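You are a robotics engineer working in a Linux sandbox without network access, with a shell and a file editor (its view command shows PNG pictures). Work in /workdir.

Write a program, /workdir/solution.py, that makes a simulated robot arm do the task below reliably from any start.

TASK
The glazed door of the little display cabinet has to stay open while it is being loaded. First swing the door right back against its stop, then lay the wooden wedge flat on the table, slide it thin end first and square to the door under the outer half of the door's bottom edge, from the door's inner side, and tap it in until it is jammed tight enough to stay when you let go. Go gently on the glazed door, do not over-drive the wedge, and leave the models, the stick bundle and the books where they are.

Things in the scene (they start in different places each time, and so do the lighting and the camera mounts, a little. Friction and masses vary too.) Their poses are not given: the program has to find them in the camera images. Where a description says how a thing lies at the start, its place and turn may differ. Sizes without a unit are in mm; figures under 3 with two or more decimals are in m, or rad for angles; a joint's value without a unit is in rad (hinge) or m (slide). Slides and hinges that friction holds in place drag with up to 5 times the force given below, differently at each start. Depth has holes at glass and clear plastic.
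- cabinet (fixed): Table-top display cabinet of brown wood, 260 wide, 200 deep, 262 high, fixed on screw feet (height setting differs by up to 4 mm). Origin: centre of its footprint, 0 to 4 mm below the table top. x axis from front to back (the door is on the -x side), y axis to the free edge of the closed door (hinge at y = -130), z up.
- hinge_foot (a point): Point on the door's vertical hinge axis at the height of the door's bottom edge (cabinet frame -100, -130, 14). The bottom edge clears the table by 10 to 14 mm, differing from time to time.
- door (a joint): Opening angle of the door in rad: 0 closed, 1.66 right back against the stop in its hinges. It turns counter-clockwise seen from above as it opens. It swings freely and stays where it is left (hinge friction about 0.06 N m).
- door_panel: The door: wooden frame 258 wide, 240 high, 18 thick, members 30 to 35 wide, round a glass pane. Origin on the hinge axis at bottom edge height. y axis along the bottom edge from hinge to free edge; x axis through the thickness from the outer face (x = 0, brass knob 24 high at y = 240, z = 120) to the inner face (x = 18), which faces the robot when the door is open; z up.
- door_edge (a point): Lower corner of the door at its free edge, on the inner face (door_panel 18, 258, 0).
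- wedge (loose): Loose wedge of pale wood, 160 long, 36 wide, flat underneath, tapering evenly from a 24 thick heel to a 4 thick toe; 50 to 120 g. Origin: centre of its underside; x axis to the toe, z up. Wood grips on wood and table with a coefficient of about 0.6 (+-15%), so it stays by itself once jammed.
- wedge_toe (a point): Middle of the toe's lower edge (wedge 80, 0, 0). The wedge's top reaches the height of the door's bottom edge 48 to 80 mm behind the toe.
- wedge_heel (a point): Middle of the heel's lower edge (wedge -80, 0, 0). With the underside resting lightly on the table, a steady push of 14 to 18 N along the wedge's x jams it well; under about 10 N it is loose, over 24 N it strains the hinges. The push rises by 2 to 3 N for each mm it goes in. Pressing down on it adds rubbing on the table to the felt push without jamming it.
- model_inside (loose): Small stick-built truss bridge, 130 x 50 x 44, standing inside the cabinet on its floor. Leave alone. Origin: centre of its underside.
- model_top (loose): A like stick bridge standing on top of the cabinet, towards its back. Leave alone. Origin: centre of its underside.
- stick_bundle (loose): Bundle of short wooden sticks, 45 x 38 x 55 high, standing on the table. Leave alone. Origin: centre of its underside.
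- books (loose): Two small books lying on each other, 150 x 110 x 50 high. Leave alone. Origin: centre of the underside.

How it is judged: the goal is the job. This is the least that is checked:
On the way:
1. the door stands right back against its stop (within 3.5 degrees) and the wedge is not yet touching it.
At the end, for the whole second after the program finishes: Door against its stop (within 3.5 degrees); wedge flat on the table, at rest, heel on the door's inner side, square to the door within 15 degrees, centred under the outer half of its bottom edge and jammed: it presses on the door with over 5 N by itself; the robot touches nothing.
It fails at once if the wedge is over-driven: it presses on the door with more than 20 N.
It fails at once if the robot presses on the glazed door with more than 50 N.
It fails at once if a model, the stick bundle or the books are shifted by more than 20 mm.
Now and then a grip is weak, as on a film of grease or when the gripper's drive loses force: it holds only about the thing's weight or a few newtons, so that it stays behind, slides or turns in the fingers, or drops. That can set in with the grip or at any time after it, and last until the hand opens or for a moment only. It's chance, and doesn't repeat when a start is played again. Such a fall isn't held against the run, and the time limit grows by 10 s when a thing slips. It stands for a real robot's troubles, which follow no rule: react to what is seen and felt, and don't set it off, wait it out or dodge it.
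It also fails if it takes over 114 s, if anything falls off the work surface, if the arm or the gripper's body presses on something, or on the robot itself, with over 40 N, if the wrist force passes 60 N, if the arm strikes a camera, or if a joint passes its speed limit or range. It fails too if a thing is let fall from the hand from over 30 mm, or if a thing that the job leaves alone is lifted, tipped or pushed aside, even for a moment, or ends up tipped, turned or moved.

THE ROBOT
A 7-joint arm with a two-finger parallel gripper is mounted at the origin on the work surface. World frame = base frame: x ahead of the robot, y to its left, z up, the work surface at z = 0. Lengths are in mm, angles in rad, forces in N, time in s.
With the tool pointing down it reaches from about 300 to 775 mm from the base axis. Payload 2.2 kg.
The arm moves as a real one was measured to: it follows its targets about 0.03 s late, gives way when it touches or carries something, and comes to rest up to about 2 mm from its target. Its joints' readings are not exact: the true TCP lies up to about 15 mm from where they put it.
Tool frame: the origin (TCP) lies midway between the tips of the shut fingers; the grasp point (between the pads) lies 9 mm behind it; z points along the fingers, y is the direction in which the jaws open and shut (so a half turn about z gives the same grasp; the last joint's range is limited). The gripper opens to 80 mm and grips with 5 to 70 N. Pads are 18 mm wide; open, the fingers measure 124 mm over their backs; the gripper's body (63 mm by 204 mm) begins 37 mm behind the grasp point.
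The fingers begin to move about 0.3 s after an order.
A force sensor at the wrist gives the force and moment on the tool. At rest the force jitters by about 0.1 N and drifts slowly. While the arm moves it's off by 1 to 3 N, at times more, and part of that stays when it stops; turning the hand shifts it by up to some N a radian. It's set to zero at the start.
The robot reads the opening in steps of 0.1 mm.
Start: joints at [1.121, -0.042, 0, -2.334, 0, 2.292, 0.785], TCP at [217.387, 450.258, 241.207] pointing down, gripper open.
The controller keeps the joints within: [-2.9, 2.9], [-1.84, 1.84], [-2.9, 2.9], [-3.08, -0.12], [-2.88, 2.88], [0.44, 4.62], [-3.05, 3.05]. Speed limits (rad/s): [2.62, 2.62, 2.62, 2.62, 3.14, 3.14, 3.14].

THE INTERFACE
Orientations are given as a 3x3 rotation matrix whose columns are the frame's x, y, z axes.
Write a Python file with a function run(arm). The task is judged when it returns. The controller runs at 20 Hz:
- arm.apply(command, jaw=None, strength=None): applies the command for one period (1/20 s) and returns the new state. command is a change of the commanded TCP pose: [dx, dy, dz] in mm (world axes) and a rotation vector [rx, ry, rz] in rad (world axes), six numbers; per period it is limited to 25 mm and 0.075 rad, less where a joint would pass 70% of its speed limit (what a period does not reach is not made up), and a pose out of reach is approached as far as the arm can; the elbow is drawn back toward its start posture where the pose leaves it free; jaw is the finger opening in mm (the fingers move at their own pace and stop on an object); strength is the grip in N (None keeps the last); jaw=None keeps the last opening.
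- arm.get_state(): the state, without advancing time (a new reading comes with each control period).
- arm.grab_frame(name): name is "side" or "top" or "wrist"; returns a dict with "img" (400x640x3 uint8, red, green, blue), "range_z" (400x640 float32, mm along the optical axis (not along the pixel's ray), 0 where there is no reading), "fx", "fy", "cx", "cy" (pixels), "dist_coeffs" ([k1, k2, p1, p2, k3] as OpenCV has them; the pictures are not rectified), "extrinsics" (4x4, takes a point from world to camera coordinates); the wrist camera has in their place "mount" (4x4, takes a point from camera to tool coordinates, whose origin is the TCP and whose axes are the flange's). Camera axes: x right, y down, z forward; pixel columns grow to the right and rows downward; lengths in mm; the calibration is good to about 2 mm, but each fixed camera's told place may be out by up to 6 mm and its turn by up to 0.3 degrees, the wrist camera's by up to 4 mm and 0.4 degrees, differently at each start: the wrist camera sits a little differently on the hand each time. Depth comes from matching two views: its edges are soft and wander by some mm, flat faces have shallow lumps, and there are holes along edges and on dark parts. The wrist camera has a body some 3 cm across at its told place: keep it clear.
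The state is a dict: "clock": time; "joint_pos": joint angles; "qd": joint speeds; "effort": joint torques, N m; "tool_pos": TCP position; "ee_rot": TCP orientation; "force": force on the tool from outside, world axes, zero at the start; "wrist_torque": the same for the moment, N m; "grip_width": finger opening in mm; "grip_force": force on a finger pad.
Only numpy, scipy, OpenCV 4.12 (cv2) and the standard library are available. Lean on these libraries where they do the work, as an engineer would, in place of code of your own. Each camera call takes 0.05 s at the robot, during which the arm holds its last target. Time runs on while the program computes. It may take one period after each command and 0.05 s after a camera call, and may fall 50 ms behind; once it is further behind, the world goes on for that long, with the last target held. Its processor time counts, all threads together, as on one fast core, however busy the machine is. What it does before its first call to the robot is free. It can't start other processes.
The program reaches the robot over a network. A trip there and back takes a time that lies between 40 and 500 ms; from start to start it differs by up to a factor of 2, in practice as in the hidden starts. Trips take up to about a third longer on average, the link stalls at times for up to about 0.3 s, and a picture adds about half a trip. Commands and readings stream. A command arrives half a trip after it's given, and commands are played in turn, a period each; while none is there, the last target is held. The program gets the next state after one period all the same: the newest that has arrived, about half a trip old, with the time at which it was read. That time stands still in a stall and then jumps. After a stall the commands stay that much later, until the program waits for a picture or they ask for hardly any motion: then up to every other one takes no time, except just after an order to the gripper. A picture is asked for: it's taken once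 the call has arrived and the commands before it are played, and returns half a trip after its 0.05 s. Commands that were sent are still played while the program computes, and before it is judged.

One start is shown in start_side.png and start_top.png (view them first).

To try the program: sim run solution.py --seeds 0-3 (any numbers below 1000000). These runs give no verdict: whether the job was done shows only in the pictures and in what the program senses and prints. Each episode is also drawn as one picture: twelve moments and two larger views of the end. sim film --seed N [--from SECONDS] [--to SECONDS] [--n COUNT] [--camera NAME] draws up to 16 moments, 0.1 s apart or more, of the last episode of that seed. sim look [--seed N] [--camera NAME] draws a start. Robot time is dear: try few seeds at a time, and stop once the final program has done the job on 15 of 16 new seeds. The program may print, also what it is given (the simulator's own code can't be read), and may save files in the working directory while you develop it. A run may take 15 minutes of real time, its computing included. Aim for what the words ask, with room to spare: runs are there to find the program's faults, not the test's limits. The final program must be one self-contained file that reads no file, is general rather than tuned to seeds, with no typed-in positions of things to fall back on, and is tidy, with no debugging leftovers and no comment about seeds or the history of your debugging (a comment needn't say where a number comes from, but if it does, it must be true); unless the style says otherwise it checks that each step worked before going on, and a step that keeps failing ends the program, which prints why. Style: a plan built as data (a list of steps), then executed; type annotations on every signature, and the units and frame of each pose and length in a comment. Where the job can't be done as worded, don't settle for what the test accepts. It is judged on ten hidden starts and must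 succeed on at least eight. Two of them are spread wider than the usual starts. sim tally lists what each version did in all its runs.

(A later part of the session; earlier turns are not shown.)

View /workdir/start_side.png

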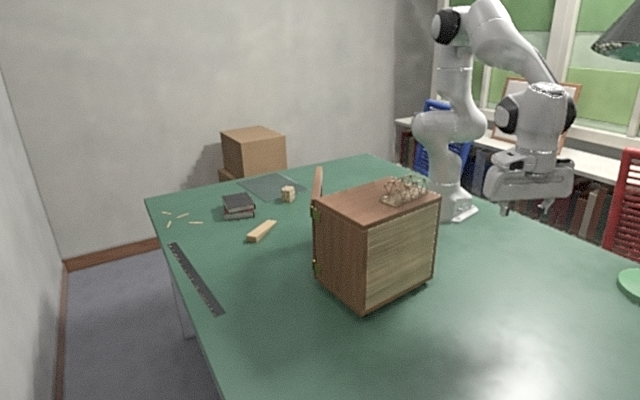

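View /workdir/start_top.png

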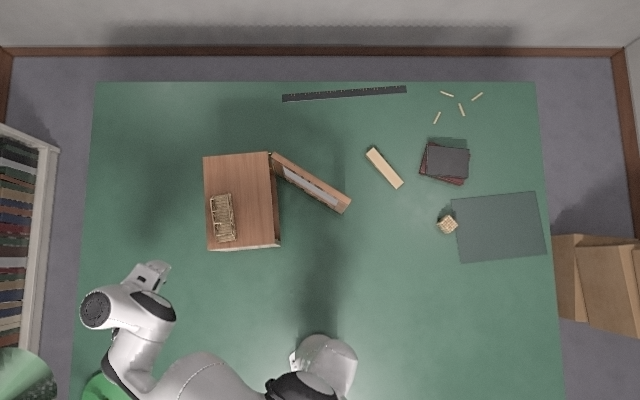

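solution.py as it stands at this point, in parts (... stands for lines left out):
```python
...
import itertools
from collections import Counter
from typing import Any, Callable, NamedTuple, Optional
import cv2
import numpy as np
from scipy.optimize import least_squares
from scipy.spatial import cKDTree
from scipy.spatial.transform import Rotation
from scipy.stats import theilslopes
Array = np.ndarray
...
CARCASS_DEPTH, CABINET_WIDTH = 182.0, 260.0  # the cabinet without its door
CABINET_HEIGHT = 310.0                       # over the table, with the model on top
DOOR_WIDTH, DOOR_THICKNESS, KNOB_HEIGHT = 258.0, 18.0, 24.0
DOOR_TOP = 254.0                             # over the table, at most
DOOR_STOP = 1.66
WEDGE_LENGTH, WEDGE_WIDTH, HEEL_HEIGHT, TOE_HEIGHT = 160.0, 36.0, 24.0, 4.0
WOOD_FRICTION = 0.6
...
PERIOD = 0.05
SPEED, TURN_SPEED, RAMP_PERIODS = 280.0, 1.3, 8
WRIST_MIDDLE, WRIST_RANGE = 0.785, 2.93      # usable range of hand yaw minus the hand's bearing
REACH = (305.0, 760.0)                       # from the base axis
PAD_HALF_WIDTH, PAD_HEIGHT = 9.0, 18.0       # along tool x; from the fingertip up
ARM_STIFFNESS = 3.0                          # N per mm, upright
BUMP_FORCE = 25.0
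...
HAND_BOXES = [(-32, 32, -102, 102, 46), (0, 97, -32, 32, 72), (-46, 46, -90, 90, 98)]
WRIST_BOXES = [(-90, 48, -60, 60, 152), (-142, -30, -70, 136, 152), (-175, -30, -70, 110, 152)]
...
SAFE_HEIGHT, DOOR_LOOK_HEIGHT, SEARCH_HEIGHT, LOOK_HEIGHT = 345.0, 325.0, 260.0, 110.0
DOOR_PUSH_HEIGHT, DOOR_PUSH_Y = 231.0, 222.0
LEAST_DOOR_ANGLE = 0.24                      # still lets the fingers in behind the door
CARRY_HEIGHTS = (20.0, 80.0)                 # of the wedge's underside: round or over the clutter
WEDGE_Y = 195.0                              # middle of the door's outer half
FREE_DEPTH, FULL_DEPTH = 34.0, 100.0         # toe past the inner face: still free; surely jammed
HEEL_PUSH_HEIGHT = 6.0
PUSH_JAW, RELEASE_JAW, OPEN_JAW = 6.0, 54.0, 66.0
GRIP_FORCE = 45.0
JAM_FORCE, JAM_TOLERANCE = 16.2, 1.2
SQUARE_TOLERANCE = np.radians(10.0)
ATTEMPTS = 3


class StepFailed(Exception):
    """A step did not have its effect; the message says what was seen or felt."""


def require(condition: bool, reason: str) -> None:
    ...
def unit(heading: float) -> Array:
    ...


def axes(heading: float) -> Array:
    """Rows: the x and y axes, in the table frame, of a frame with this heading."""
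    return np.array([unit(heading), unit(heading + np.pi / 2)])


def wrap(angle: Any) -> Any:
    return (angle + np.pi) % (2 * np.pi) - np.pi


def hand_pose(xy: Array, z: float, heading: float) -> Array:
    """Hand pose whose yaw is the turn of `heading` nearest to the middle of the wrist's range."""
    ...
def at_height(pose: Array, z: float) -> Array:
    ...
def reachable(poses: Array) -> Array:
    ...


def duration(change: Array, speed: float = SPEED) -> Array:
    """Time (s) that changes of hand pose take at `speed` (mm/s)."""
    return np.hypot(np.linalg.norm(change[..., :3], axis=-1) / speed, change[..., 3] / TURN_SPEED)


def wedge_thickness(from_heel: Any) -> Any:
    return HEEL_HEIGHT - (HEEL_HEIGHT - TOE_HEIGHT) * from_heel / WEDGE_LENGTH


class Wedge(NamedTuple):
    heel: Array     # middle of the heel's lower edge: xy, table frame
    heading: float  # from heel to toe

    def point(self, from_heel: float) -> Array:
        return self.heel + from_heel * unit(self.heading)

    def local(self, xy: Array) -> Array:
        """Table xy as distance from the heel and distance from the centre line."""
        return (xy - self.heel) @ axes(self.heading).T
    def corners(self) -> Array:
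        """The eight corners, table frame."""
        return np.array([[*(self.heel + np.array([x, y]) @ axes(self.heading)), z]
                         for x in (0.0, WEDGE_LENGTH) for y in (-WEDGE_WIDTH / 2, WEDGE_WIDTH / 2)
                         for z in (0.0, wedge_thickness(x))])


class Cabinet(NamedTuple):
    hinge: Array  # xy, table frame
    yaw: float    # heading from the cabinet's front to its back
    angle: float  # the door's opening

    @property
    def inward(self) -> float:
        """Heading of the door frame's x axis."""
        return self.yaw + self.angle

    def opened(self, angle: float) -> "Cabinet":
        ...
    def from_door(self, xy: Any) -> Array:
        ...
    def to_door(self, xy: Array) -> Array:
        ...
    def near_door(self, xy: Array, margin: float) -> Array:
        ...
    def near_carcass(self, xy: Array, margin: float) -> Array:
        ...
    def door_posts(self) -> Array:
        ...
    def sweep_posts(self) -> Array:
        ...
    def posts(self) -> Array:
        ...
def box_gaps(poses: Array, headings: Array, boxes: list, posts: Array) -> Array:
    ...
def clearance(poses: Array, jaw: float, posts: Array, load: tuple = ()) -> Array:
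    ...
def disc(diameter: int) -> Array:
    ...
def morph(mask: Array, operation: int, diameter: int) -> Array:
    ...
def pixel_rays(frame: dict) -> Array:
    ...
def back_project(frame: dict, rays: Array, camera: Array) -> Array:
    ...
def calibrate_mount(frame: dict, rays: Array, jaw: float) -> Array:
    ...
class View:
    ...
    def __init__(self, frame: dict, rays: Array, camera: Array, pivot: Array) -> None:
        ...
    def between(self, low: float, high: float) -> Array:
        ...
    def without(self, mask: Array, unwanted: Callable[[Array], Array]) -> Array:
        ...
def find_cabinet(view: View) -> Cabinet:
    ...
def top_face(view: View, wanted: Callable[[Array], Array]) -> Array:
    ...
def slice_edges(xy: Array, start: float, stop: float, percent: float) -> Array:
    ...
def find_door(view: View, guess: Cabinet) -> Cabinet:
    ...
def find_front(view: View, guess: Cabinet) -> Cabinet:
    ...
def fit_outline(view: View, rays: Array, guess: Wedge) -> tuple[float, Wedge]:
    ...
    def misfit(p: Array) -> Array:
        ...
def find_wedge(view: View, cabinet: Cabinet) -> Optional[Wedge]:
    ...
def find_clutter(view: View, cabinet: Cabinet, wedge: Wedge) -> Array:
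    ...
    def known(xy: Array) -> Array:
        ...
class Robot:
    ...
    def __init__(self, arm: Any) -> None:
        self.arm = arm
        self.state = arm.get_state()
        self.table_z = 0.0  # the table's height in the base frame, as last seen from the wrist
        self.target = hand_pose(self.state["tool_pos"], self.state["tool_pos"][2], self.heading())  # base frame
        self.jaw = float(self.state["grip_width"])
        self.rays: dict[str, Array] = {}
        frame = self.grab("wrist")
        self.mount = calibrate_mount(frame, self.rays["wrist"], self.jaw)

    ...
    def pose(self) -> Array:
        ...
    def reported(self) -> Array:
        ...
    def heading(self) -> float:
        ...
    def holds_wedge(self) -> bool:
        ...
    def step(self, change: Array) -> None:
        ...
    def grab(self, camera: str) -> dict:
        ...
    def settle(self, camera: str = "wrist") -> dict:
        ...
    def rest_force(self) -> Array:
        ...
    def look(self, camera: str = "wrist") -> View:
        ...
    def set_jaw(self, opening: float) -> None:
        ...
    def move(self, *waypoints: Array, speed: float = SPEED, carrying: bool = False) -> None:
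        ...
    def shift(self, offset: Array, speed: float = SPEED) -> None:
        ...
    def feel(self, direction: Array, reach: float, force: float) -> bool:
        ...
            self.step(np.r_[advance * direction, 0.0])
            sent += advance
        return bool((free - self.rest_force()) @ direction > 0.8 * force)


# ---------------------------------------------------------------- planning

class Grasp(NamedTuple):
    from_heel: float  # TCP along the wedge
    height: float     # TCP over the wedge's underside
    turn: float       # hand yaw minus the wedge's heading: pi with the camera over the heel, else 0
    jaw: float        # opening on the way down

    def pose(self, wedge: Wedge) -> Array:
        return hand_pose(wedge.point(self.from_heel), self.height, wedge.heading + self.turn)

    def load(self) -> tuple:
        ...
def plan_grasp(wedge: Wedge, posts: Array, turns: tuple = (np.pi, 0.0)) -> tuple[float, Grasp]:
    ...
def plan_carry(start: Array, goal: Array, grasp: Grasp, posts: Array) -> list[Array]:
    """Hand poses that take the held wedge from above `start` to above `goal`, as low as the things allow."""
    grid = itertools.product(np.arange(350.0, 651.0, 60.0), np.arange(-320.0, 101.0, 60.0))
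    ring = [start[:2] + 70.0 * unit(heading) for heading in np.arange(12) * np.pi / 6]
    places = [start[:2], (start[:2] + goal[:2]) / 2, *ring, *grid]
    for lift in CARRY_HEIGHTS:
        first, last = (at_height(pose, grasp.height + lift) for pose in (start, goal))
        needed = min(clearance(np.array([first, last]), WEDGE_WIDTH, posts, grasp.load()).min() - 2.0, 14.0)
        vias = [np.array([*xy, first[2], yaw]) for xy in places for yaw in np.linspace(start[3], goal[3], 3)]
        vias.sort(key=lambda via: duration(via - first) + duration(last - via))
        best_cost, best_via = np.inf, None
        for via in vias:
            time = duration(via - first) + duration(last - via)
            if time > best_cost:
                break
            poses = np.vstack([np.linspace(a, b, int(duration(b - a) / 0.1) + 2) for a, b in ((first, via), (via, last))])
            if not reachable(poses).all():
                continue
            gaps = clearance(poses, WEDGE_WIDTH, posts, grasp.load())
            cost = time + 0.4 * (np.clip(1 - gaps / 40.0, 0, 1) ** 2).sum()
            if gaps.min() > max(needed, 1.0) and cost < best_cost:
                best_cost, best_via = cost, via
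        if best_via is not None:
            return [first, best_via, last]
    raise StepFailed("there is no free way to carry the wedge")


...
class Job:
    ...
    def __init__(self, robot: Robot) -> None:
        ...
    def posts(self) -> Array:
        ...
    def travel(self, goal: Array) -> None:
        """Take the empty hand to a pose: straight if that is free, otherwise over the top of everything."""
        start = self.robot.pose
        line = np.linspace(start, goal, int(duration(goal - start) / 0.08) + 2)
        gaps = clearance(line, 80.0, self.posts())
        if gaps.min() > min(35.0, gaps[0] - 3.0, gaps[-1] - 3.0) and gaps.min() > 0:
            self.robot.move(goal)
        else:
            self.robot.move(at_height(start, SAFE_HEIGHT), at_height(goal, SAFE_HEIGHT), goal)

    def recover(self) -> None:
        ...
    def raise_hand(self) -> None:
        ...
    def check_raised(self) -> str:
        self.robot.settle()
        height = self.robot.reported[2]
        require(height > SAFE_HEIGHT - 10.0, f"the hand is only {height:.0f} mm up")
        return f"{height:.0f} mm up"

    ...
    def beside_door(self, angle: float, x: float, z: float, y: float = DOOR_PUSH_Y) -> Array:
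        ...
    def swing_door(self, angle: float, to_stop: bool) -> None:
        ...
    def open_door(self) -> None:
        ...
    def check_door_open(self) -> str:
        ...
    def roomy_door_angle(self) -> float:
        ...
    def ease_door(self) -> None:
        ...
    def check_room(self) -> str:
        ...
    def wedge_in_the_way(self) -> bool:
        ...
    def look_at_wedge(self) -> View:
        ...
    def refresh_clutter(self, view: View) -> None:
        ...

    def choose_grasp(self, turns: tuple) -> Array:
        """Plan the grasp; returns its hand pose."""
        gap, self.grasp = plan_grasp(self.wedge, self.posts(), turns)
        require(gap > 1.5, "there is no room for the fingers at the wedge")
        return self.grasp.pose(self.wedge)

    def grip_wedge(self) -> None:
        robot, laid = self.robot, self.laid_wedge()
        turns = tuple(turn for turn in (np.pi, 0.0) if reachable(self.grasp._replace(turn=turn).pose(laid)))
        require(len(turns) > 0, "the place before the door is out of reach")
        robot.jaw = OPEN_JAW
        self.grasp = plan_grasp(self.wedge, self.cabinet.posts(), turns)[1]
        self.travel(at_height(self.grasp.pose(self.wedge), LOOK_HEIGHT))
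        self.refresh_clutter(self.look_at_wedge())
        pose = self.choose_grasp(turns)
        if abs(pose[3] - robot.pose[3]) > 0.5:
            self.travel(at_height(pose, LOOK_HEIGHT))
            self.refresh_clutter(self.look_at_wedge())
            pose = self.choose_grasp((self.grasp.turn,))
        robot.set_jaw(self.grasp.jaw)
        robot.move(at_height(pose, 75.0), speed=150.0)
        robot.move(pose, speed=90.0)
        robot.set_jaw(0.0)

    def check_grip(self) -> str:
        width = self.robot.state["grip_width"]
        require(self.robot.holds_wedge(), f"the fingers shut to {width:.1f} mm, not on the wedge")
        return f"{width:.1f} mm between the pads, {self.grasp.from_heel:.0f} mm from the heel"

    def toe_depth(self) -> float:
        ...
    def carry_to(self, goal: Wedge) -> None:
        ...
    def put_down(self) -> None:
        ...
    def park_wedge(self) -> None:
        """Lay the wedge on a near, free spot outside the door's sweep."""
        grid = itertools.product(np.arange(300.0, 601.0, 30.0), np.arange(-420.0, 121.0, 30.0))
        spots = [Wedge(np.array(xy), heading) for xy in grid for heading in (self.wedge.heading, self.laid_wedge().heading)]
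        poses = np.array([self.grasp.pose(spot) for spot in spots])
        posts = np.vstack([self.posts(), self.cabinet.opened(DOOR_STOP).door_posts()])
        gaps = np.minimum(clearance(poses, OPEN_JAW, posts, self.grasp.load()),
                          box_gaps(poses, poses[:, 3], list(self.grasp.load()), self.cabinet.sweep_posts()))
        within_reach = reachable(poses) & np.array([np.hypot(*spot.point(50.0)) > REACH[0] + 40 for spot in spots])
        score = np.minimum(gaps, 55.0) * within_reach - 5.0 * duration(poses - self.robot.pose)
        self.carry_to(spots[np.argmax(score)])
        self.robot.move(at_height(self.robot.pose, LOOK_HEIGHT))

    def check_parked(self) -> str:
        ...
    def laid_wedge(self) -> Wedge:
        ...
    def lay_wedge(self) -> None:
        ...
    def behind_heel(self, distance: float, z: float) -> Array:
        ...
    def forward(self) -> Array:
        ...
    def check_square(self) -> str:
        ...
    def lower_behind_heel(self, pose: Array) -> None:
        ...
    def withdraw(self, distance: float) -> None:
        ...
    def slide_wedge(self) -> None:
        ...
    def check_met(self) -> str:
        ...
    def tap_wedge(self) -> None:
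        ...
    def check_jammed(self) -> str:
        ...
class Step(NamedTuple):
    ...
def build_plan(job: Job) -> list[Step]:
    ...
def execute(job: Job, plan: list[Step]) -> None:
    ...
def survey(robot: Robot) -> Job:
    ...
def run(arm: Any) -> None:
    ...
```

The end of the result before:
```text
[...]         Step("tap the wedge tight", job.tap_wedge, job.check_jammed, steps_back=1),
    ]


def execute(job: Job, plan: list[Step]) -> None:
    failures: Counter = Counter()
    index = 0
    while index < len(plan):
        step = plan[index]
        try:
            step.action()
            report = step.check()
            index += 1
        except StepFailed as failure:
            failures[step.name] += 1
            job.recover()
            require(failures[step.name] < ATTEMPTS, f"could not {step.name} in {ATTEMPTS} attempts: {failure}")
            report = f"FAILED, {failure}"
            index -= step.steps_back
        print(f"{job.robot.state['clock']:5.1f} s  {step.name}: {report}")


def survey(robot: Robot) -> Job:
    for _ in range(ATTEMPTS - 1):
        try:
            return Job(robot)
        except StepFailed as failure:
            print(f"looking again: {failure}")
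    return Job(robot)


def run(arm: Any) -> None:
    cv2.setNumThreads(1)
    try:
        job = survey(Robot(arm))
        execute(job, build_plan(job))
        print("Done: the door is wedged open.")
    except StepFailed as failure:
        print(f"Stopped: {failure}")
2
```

```bash
cd /workdir; python3 - <<'E'
s=open('solution.py').read()
def rep(a,b):
    global s
    assert a in s,a
    s=s.replace(a,b)
rep('''        width = self.robot.state["grip_width"]
''','''        self.robot.settle()
        width, force = self.robot.state["grip_width"], self.robot.state["grip_force"]
''')
rep('''not on the wedge")
''','''not on the wedge")
        require(force > GRIP_FORCE / 2, f"the pads press with only {force:.0f} N")
''')
rep("ATTEMPTS = 3","ATTEMPTS = 4")
rep('''        spots = [Wedge(np.array(xy), heading) for xy in grid for heading in (self.wedge.heading, self.laid_wedge().heading)]
''','''        headings = (self.wedge.heading, self.laid_wedge().heading)
        spots = [Wedge(np.array(xy), heading) for xy in grid for heading in headings]
''')
rep('''            poses = np.vstack([np.linspace(a, b, int(duration(b - a) / 0.1) + 2) for a, b in ((first, via), (via, last))])
''','''            poses = np.vstack([line_of_poses(first, via), line_of_poses(via, last)])
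''')
rep('''        line = np.linspace(start, goal, int(duration(goal - start) / 0.08) + 2)
        gaps = clearance(line, 80.0, self.posts())
''','''        gaps = clearance(line_of_poses(start, goal), 80.0, self.posts())
''')
rep('''def wedge_thickness''','''def line_of_poses(start: Array, goal: Array) -> Array:
    """Hand poses along a straight move, close enough together to check it for collisions."""
    return np.linspace(start, goal, int(duration(goal - start) / 0.08) + 2)


def wedge_thickness''')
rep('''class Grasp(NamedTuple):
''','''class Grasp(NamedTuple):
    """A grasp across the wedge, in the wedge's frame (mm, rad)."""

''')
rep('''class Wedge(NamedTuple):
''','''class Wedge(NamedTuple):
    """The pose of the wedge lying flat (mm, rad)."""

''')
rep('''class Cabinet(NamedTuple):
''','''class Cabinet(NamedTuple):
    """The pose of the cabinet and its door (mm, rad)."""

''')
rep("PUSH_JAW, RELEASE_JAW, OPEN_JAW = 6.0, 54.0, 66.0","PUSH_JAW, RELEASE_JAW, OPEN_JAW = 6.0, 54.0, 66.0  # finger openings")
rep("JAM_FORCE, JAM_TOLERANCE = 16.2, 1.2","JAM_FORCE, JAM_TOLERANCE = 16.2, 1.2         # along the wedge, less the rubbing from pressing down")
rep("        self.rays: dict[str, Array] = {}","        self.rays: dict[str, Array] = {}  # for each camera")
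rep('''def wedge_thickness(from_heel: Any) -> Any:''','''def wedge_thickness(from_heel: float) -> float:''')
rep("def wrap(angle: Any) -> Any:","def wrap(angle: float) -> float:")
rep("    def grip_wedge(self) -> None:\n",'    def grip_wedge(self) -> None:\n        """Look at the wedge from close by and grip it in a way that the wrist can turn to the door."""\n')
open('solution.py','w').write(s)
E
awk 'length>120' solution.py; sim run solution.py --seeds 2000-2007 | grep -v 'raise the\|drawn'
```

```text
seed 2000: ran (51.71 s, 0.05 s of it while the program computed)
  peaks (forces smoothed over 0.04 s; joint_speed as a share of its limit): {'wrist_N': 16.65, 'joint_speed': 0.46}
  printed:
     14.1 s  swing the door to its stop: door at 1.657 rad
     20.9 s  grip the wedge: 35.6 mm between the pads, 45 mm from the heel
     28.9 s  lay the wedge before the door: skew -0.0 deg, 193 mm from the hinge, toe -23.7 mm in
     38.3 s  slide the wedge under the door: skew -0.3 deg, 193 mm from the hinge, toe 52.3 mm in
     50.3 s  tap the wedge tight: last tap 15.7 N, skew -0.1 deg, 193 mm from the hinge, toe 53.7 mm in
    Done: the door is wedged open.
seed 2001: ran (54.54 s, 0.06 s of it while the program computed)
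  peaks (forces smoothed over 0.04 s; joint_speed as a share of its limit): {'wrist_N': 16.91, 'joint_speed': 0.37}
  printed:
     14.4 s  swing the door to its stop: door at 1.655 rad
     20.6 s  grip the wedge: 35.4 mm between the pads, 115 mm from the heel
     30.4 s  lay the wedge before the door: skew -1.5 deg, 193 mm from the hinge, toe -43.0 mm in
     41.3 s  slide the wedge under the door: skew 0.2 deg, 191 mm from the hinge, toe 66.9 mm in
     53.1 s  tap the wedge tight: last tap 16.1 N, skew 0.1 deg, 191 mm from the hinge, toe 68.1 mm in
    Done: the door is wedged open.
seed 2002: ran (51.28 s, 0.12 s of it while the program computed)
  peaks (forces smoothed over 0.04 s; joint_speed as a share of its limit): {'wrist_N': 16.47, 'joint_speed': 0.4}
  printed:
     13.3 s  swing the door to its stop: door at 1.657 rad
     19.9 s  grip the wedge: 35.6 mm between the pads, 45 mm from the heel
     28.3 s  lay the wedge before the door: skew 0.2 deg, 196 mm from the hinge, toe -21.2 mm in
     38.4 s  slide the wedge under the door: skew -0.3 deg, 195 mm from the hinge, toe 72.1 mm in
     49.8 s  tap the wedge tight: last tap 15.9 N, skew 0.1 deg, 196 mm from the hinge, toe 72.8 mm in
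    Done: the door is wedged open.
seed 2003: ran (54.94 s, 0.12 s of it while the program computed)
  peaks (forces smoothed over 0.04 s; joint_speed as a share of its limit): {'wrist_N': 16.61, 'joint_speed': 0.32}
  printed:
     13.5 s  swing the door to its stop: door at 1.660 rad
     20.0 s  grip the wedge: 35.6 mm between the pads, 65 mm from the heel
     30.5 s  lay the wedge before the door: skew -0.3 deg, 195 mm from the hinge, toe -24.7 mm in
     41.6 s  slide the wedge under the door: skew -0.1 deg, 195 mm from the hinge, toe 72.9 mm in
     53.5 s  tap the wedge tight: last tap 16.0 N, skew 0.3 deg, 194 mm from the hinge, toe 73.5 mm in
    Done: the door is wedged open.
seed 2004: ran (54.97 s, 0.05 s of it while the program computed)
  peaks (forces smoothed over 0.04 s; joint_speed as a share of its limit): {'wrist_N': 17.22, 'joint_speed': 0.36}
  printed:
     14.3 s  swing the door to its stop: door at 1.656 rad
     20.2 s  grip the wedge: 35.6 mm between the pads, 45 mm from the heel
     29.7 s  lay the wedge before the door: skew 0.2 deg, 194 mm from the hinge, toe -24.4 mm in
     41.6 s  slide the wedge under the door: skew 0.4 deg, 194 mm from the hinge, toe 81.3 mm in
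     53.6 s  tap the wedge tight: last tap 16.6 N, skew 0.4 deg, 193 mm from the hinge, toe 82.1 mm in
    Done: the door is wedged open.
seed 2005: ran (50.36 s)
  peaks (forces smoothed over 0.04 s; joint_speed as a share of its limit): {'wrist_N': 16.46, 'joint_speed': 0.41}
  printed:
     13.6 s  swing the door to its stop: door at 1.657 rad
     18.7 s  grip the wedge: 35.6 mm between the pads, 45 mm from the heel
     27.6 s  lay the wedge before the door: skew -0.4 deg, 195 mm from the hinge, toe -20.4 mm in
     37.9 s  slide the wedge under the door: skew -0.1 deg, 194 mm from the hinge, toe 77.5 mm in
     49.0 s  tap the wedge tight: last tap 15.7 N, skew 0.1 deg, 194 mm from the hinge, toe 78.6 mm in
    Done: the door is wedged open.
seed 2006: ran (76.13 s, 0.12 s of it while the program computed)
  peaks (forces smoothed over 0.04 s; joint_speed as a share of its limit): {'wrist_N': 16.75, 'joint_speed': 0.37}
  printed:
     15.4 s  grip the wedge to clear it away: FAILED, the pads press with only 4 N
     19.7 s  grip the wedge to clear it away: 35.6 mm between the pads, 45 mm from the heel
     26.1 s  park the wedge: clear of the door
     37.8 s  swing the door to its stop: door at 1.663 rad
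     44.7 s  grip the wedge: 35.6 mm between the pads, 45 mm from the heel
     55.0 s  lay the wedge before the door: skew -0.1 deg, 195 mm from the hinge, toe -22.7 mm in
     63.8 s  slide the wedge under the door: skew -0.1 deg, 195 mm from the hinge, toe 61.7 mm in
     74.8 s  tap the wedge tight: last tap 16.4 N, skew 0.1 deg, 194 mm from the hinge, toe 62.6 mm in
    Done: the door is wedged open.
seed 2007: ran (47.86 s, 0.06 s of it while the program computed)
  peaks (forces smoothed over 0.04 s; joint_speed as a share of its limit): {'wrist_N': 16.77, 'joint_speed': 0.41}
  printed:
     12.9 s  swing the door to its stop: door at 1.661 rad
     19.1 s  grip the wedge: 35.6 mm between the pads, 45 mm from the heel
     27.2 s  lay the wedge before the door: skew 0.4 deg, 194 mm from the hinge, toe -22.0 mm in
     35.8 s  slide the wedge under the door: skew -0.2 deg, 194 mm from the hinge, toe 58.2 mm in
     46.5 s  tap the wedge tight: last tap 16.2 N, skew -0.1 deg, 194 mm from the hinge, toe 59.4 mm in
    Done: the door is wedged open.
8 run
```

```bash
cd /workdir; sim run solution.py --seeds 2008-2015 | grep -v 'raise the\|drawn'; for s in $(seq 2000 2015); do sim film --seed $s --from 0 --to 200 --n 2 --camera top; done > ends.txt; cat ends.txt | head -3; python3 - <<'E'
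import cv2,numpy as np
L=[l.split()[-1] for l in open('ends.txt')]
I=[cv2.imread(p) for p in L]; print(I[0].shape)
o=[]
for k,i in enumerate(I):
    w=i.shape[1]//2; a,b=i[:450,:w],i[:450,w:]
    d=np.clip(cv2.absdiff(a,b).astype(int)*3,0,255).astype(np.uint8)
    o.append(cv2.putText(np.vstack([b[100:300,60:540],d[100:300,60:540]]),str(2000+k),(5,15),0,.5,(255,255,255)))
cv2.imwrite('m.png',np.vstack([np.hstack(o[k*4:k*4+4]) for k in range(4)]))
E
```

View /workdir/m.png

```text
seed 2008: ran (71.37 s, 0.06 s of it while the program computed)
  peaks (forces smoothed over 0.04 s; joint_speed as a share of its limit): {'wrist_N': 16.29, 'joint_speed': 0.45}
  printed:
      9.9 s  grip the wedge to clear it away: 35.6 mm between the pads, 45 mm from the heel
     16.4 s  park the wedge: clear of the door
     31.2 s  swing the door to its stop: door at 1.659 rad
     39.0 s  grip the wedge: 35.6 mm between the pads, 45 mm from the heel
     46.7 s  lay the wedge before the door: skew -0.1 deg, 196 mm from the hinge, toe -21.1 mm in
     58.1 s  slide the wedge under the door: skew -0.1 deg, 196 mm from the hinge, toe 78.4 mm in
     70.0 s  tap the wedge tight: last tap 15.6 N, skew -0.0 deg, 195 mm from the hinge, toe 79.2 mm in
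    Done: the door is wedged open.
seed 2009: ran (68.32 s, 0.06 s of it while the program computed)
  peaks (forces smoothed over 0.04 s; joint_speed as a share of its limit): {'wrist_N': 16.44, 'joint_speed': 0.44}
  printed:
      9.2 s  grip the wedge to clear it away: 35.2 mm between the pads, 125 mm from the heel
     15.7 s  park the wedge: clear of the door
     28.7 s  swing the door to its stop: door at 1.659 rad
     34.9 s  grip the wedge: 35.6 mm between the pads, 45 mm from the heel
     43.0 s  lay the wedge before the door: skew 0.4 deg, 194 mm from the hinge, toe -23.1 mm in
     55.0 s  slide the wedge under the door: skew -0.3 deg, 194 mm from the hinge, toe 83.7 mm in
     66.9 s  tap the wedge tight: last tap 15.7 N, skew 0.3 deg, 194 mm from the hinge, toe 84.5 mm in
    Done: the door is wedged open.
seed 2010: ran (50.61 s, 0.15 s of it while the program computed)
  peaks (forces smoothed over 0.04 s; joint_speed as a share of its limit): {'wrist_N': 16.46, 'joint_speed': 0.41}
  printed:
     12.9 s  swing the door to its stop: door at 1.661 rad
     19.7 s  grip the wedge: 35.2 mm between the pads, 125 mm from the heel
     28.7 s  lay the wedge before the door: skew 1.2 deg, 195 mm from the hinge, toe -48.5 mm in
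     38.3 s  slide the wedge under the door: skew -0.4 deg, 196 mm from the hinge, toe 61.0 mm in
     49.2 s  tap the wedge tight: last tap 16.2 N, skew -0.5 deg, 197 mm from the hinge, toe 61.9 mm in
    Done: the door is wedged open.
seed 2011: ran (51.57 s, 0.12 s of it while the program computed)
  peaks (forces smoothed over 0.04 s; joint_speed as a share of its limit): {'wrist_N': 16.8, 'joint_speed': 0.33}
  printed:
     12.8 s  swing the door to its stop: door at 1.647 rad
     19.5 s  grip the wedge: 35.6 mm between the pads, 45 mm from the heel
     29.8 s  lay the wedge before the door: skew -0.3 deg, 194 mm from the hinge, toe -21.5 mm in
     39.3 s  slide the wedge under the door: skew 0.6 deg, 192 mm from the hinge, toe 73.1 mm in
     50.2 s  tap the wedge tight: last tap 16.2 N, skew -0.1 deg, 194 mm from the hinge, toe 74.1 mm in
    Done: the door is wedged open.
seed 2012: ran (51.85 s, 0.06 s of it while the program computed)
  peaks (forces smoothed over 0.04 s; joint_speed as a share of its limit): {'wrist_N': 16.06, 'joint_speed': 0.44}
  printed:
     14.0 s  swing the door to its stop: door at 1.661 rad
     21.4 s  grip the wedge: 35.6 mm between the pads, 45 mm from the heel
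     28.5 s  lay the wedge before the door: skew -0.2 deg, 194 mm from the hinge, toe -20.7 mm in
     38.6 s  slide the wedge under the door: skew 0.1 deg, 194 mm from the hinge, toe 62.7 mm in
     50.5 s  tap the wedge tight: last tap 15.7 N, skew 0.7 deg, 193 mm from the hinge, toe 63.8 mm in
    Done: the door is wedged open.
seed 2013: ran (48.28 s, 0.05 s of it while the program computed)
  peaks (forces smoothed over 0.04 s; joint_speed as a share of its limit): {'wrist_N': 17.15, 'joint_speed': 0.31}
  printed:
     12.5 s  swing the door to its stop: door at 1.658 rad
     18.3 s  grip the wedge: 35.6 mm between the pads, 45 mm from the heel
     27.5 s  lay the wedge before the door: skew 0.4 deg, 195 mm from the hinge, toe -24.3 mm in
     36.1 s  slide the wedge under the door: skew 0.6 deg, 194 mm from the hinge, toe 58.2 mm in
     46.9 s  tap the wedge tight: last tap 16.2 N, skew 0.6 deg, 194 mm from the hinge, toe 58.9 mm in
    Done: the door is wedged open.
seed 2014: ran (50.16 s, 0.12 s of it while the program computed)
  peaks (forces smoothed over 0.04 s; joint_speed as a share of its limit): {'wrist_N': 16.82, 'joint_speed': 0.34}
  printed:
     12.8 s  swing the door to its stop: door at 1.654 rad
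     19.1 s  grip the wedge: 35.6 mm between the pads, 45 mm from the heel
     29.3 s  lay the wedge before the door: skew -0.2 deg, 195 mm from the hinge, toe -22.8 mm in
     38.0 s  slide the wedge under the door: skew -0.3 deg, 194 mm from the hinge, toe 60.0 mm in
     48.8 s  tap the wedge tight: last tap 16.6 N, skew 0.6 deg, 193 mm from the hinge, toe 61.1 mm in
    Done: the door is wedged open.
seed 2015: ran (51.84 s, 0.1 s of it while the program computed)
  peaks (forces smoothed over 0.04 s; joint_speed as a share of its limit): {'wrist_N': 16.65, 'joint_speed': 0.36}
  printed:
     13.7 s  swing the door to its stop: door at 1.658 rad
     19.4 s  grip the wedge: 35.1 mm between the pads, 125 mm from the heel
     28.4 s  lay the wedge before the door: skew -0.3 deg, 193 mm from the hinge, toe -50.8 mm in
     39.3 s  slide the wedge under the door: skew 1.1 deg, 192 mm from the hinge, toe 78.3 mm in
     50.5 s  tap the wedge tight: last tap 15.8 N, skew 0.2 deg, 193 mm from the hinge, toe 80.1 mm in
    Done: the door is wedged open.
8 run
picture: /workdir/pics/part_6_2000.png
picture: /workdir/pics/part_7_2001.png
picture: /workdir/pics/part_8_2002.png
(450, 1200, 3)
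```

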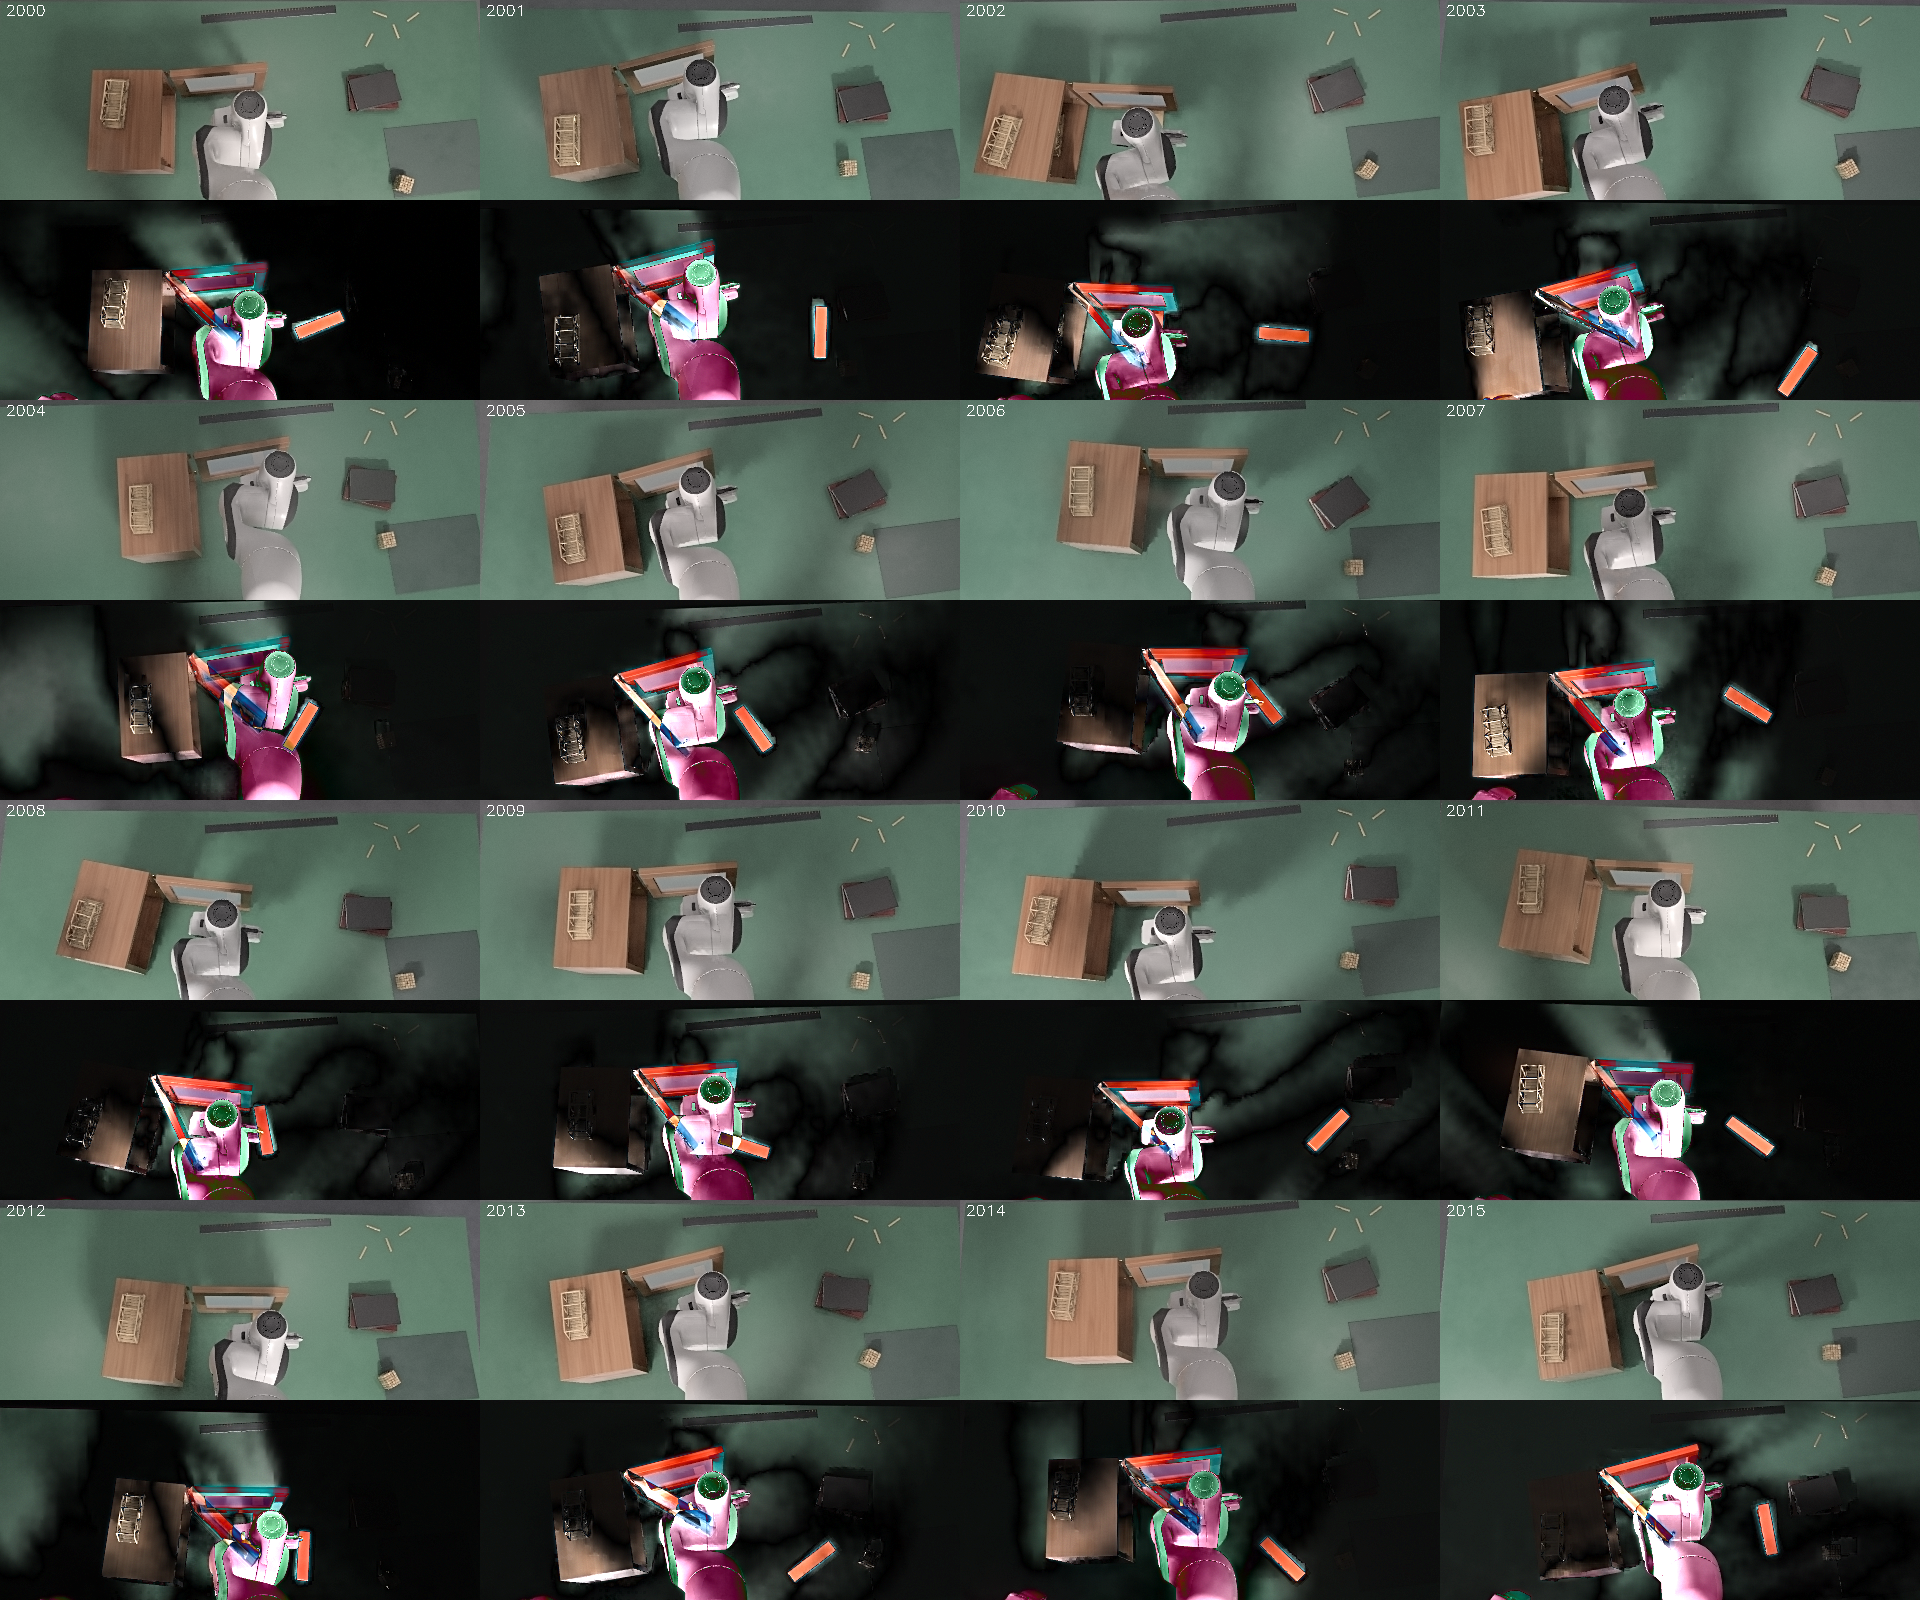

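```bash
cd /workdir; sim tally; grep -n -i 'seed\|debug\|pickle\|open(' solution.py; python3 - <<'E'
import ast
t=ast.parse(open('/workdir/solution.py').read())
print('unannotated:',[f.name for f in ast.walk(t) if isinstance(f,ast.FunctionDef) and (f.returns is None or any(a.annotation is None and a.arg!='self' for a in f.args.args))])
E
wc -l solution.py
```

```text
version 1, probe.py: 12 runs, on seeds 0-11; peak wrist force 0 N, highest fall 0 mm, largest shift of a thing to be left alone 0 mm
version 2, probe2.py: 1 runs, on seeds 3; peak wrist force 12 N, highest fall 0 mm, largest shift of a thing to be left alone 0 mm
version 3, dev.py: 1 runs, on seeds 3; peak wrist force 23 N, highest fall 0 mm, largest shift of a thing to be left alone 0 mm
version 4, dev.py: 1 runs, on seeds 0; peak wrist force 18 N, highest fall 0 mm, largest shift of a thing to be left alone 0 mm
version 5, dev.py: 4 runs, on seeds 9,11,45,53; peak wrist force 17 N, highest fall 0 mm, largest shift of a thing to be left alone 0 mm
version 6, dev.py: 1 runs, on seeds 9; peak wrist force 16 N, highest fall 0 mm, largest shift of a thing to be left alone 0 mm
version 7, dev.py: 6 runs, on seeds 100-105; peak wrist force 17 N, highest fall 0 mm, largest shift of a thing to be left alone 0 mm
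version 8, solution.py as it stands: 16 runs, on seeds 2000-2015; peak wrist force 17 N, highest fall 0 mm, largest shift of a thing to be left alone 0 mm
712:    def check_door_open(self) -> str:
unannotated: []
985 solution.py
```

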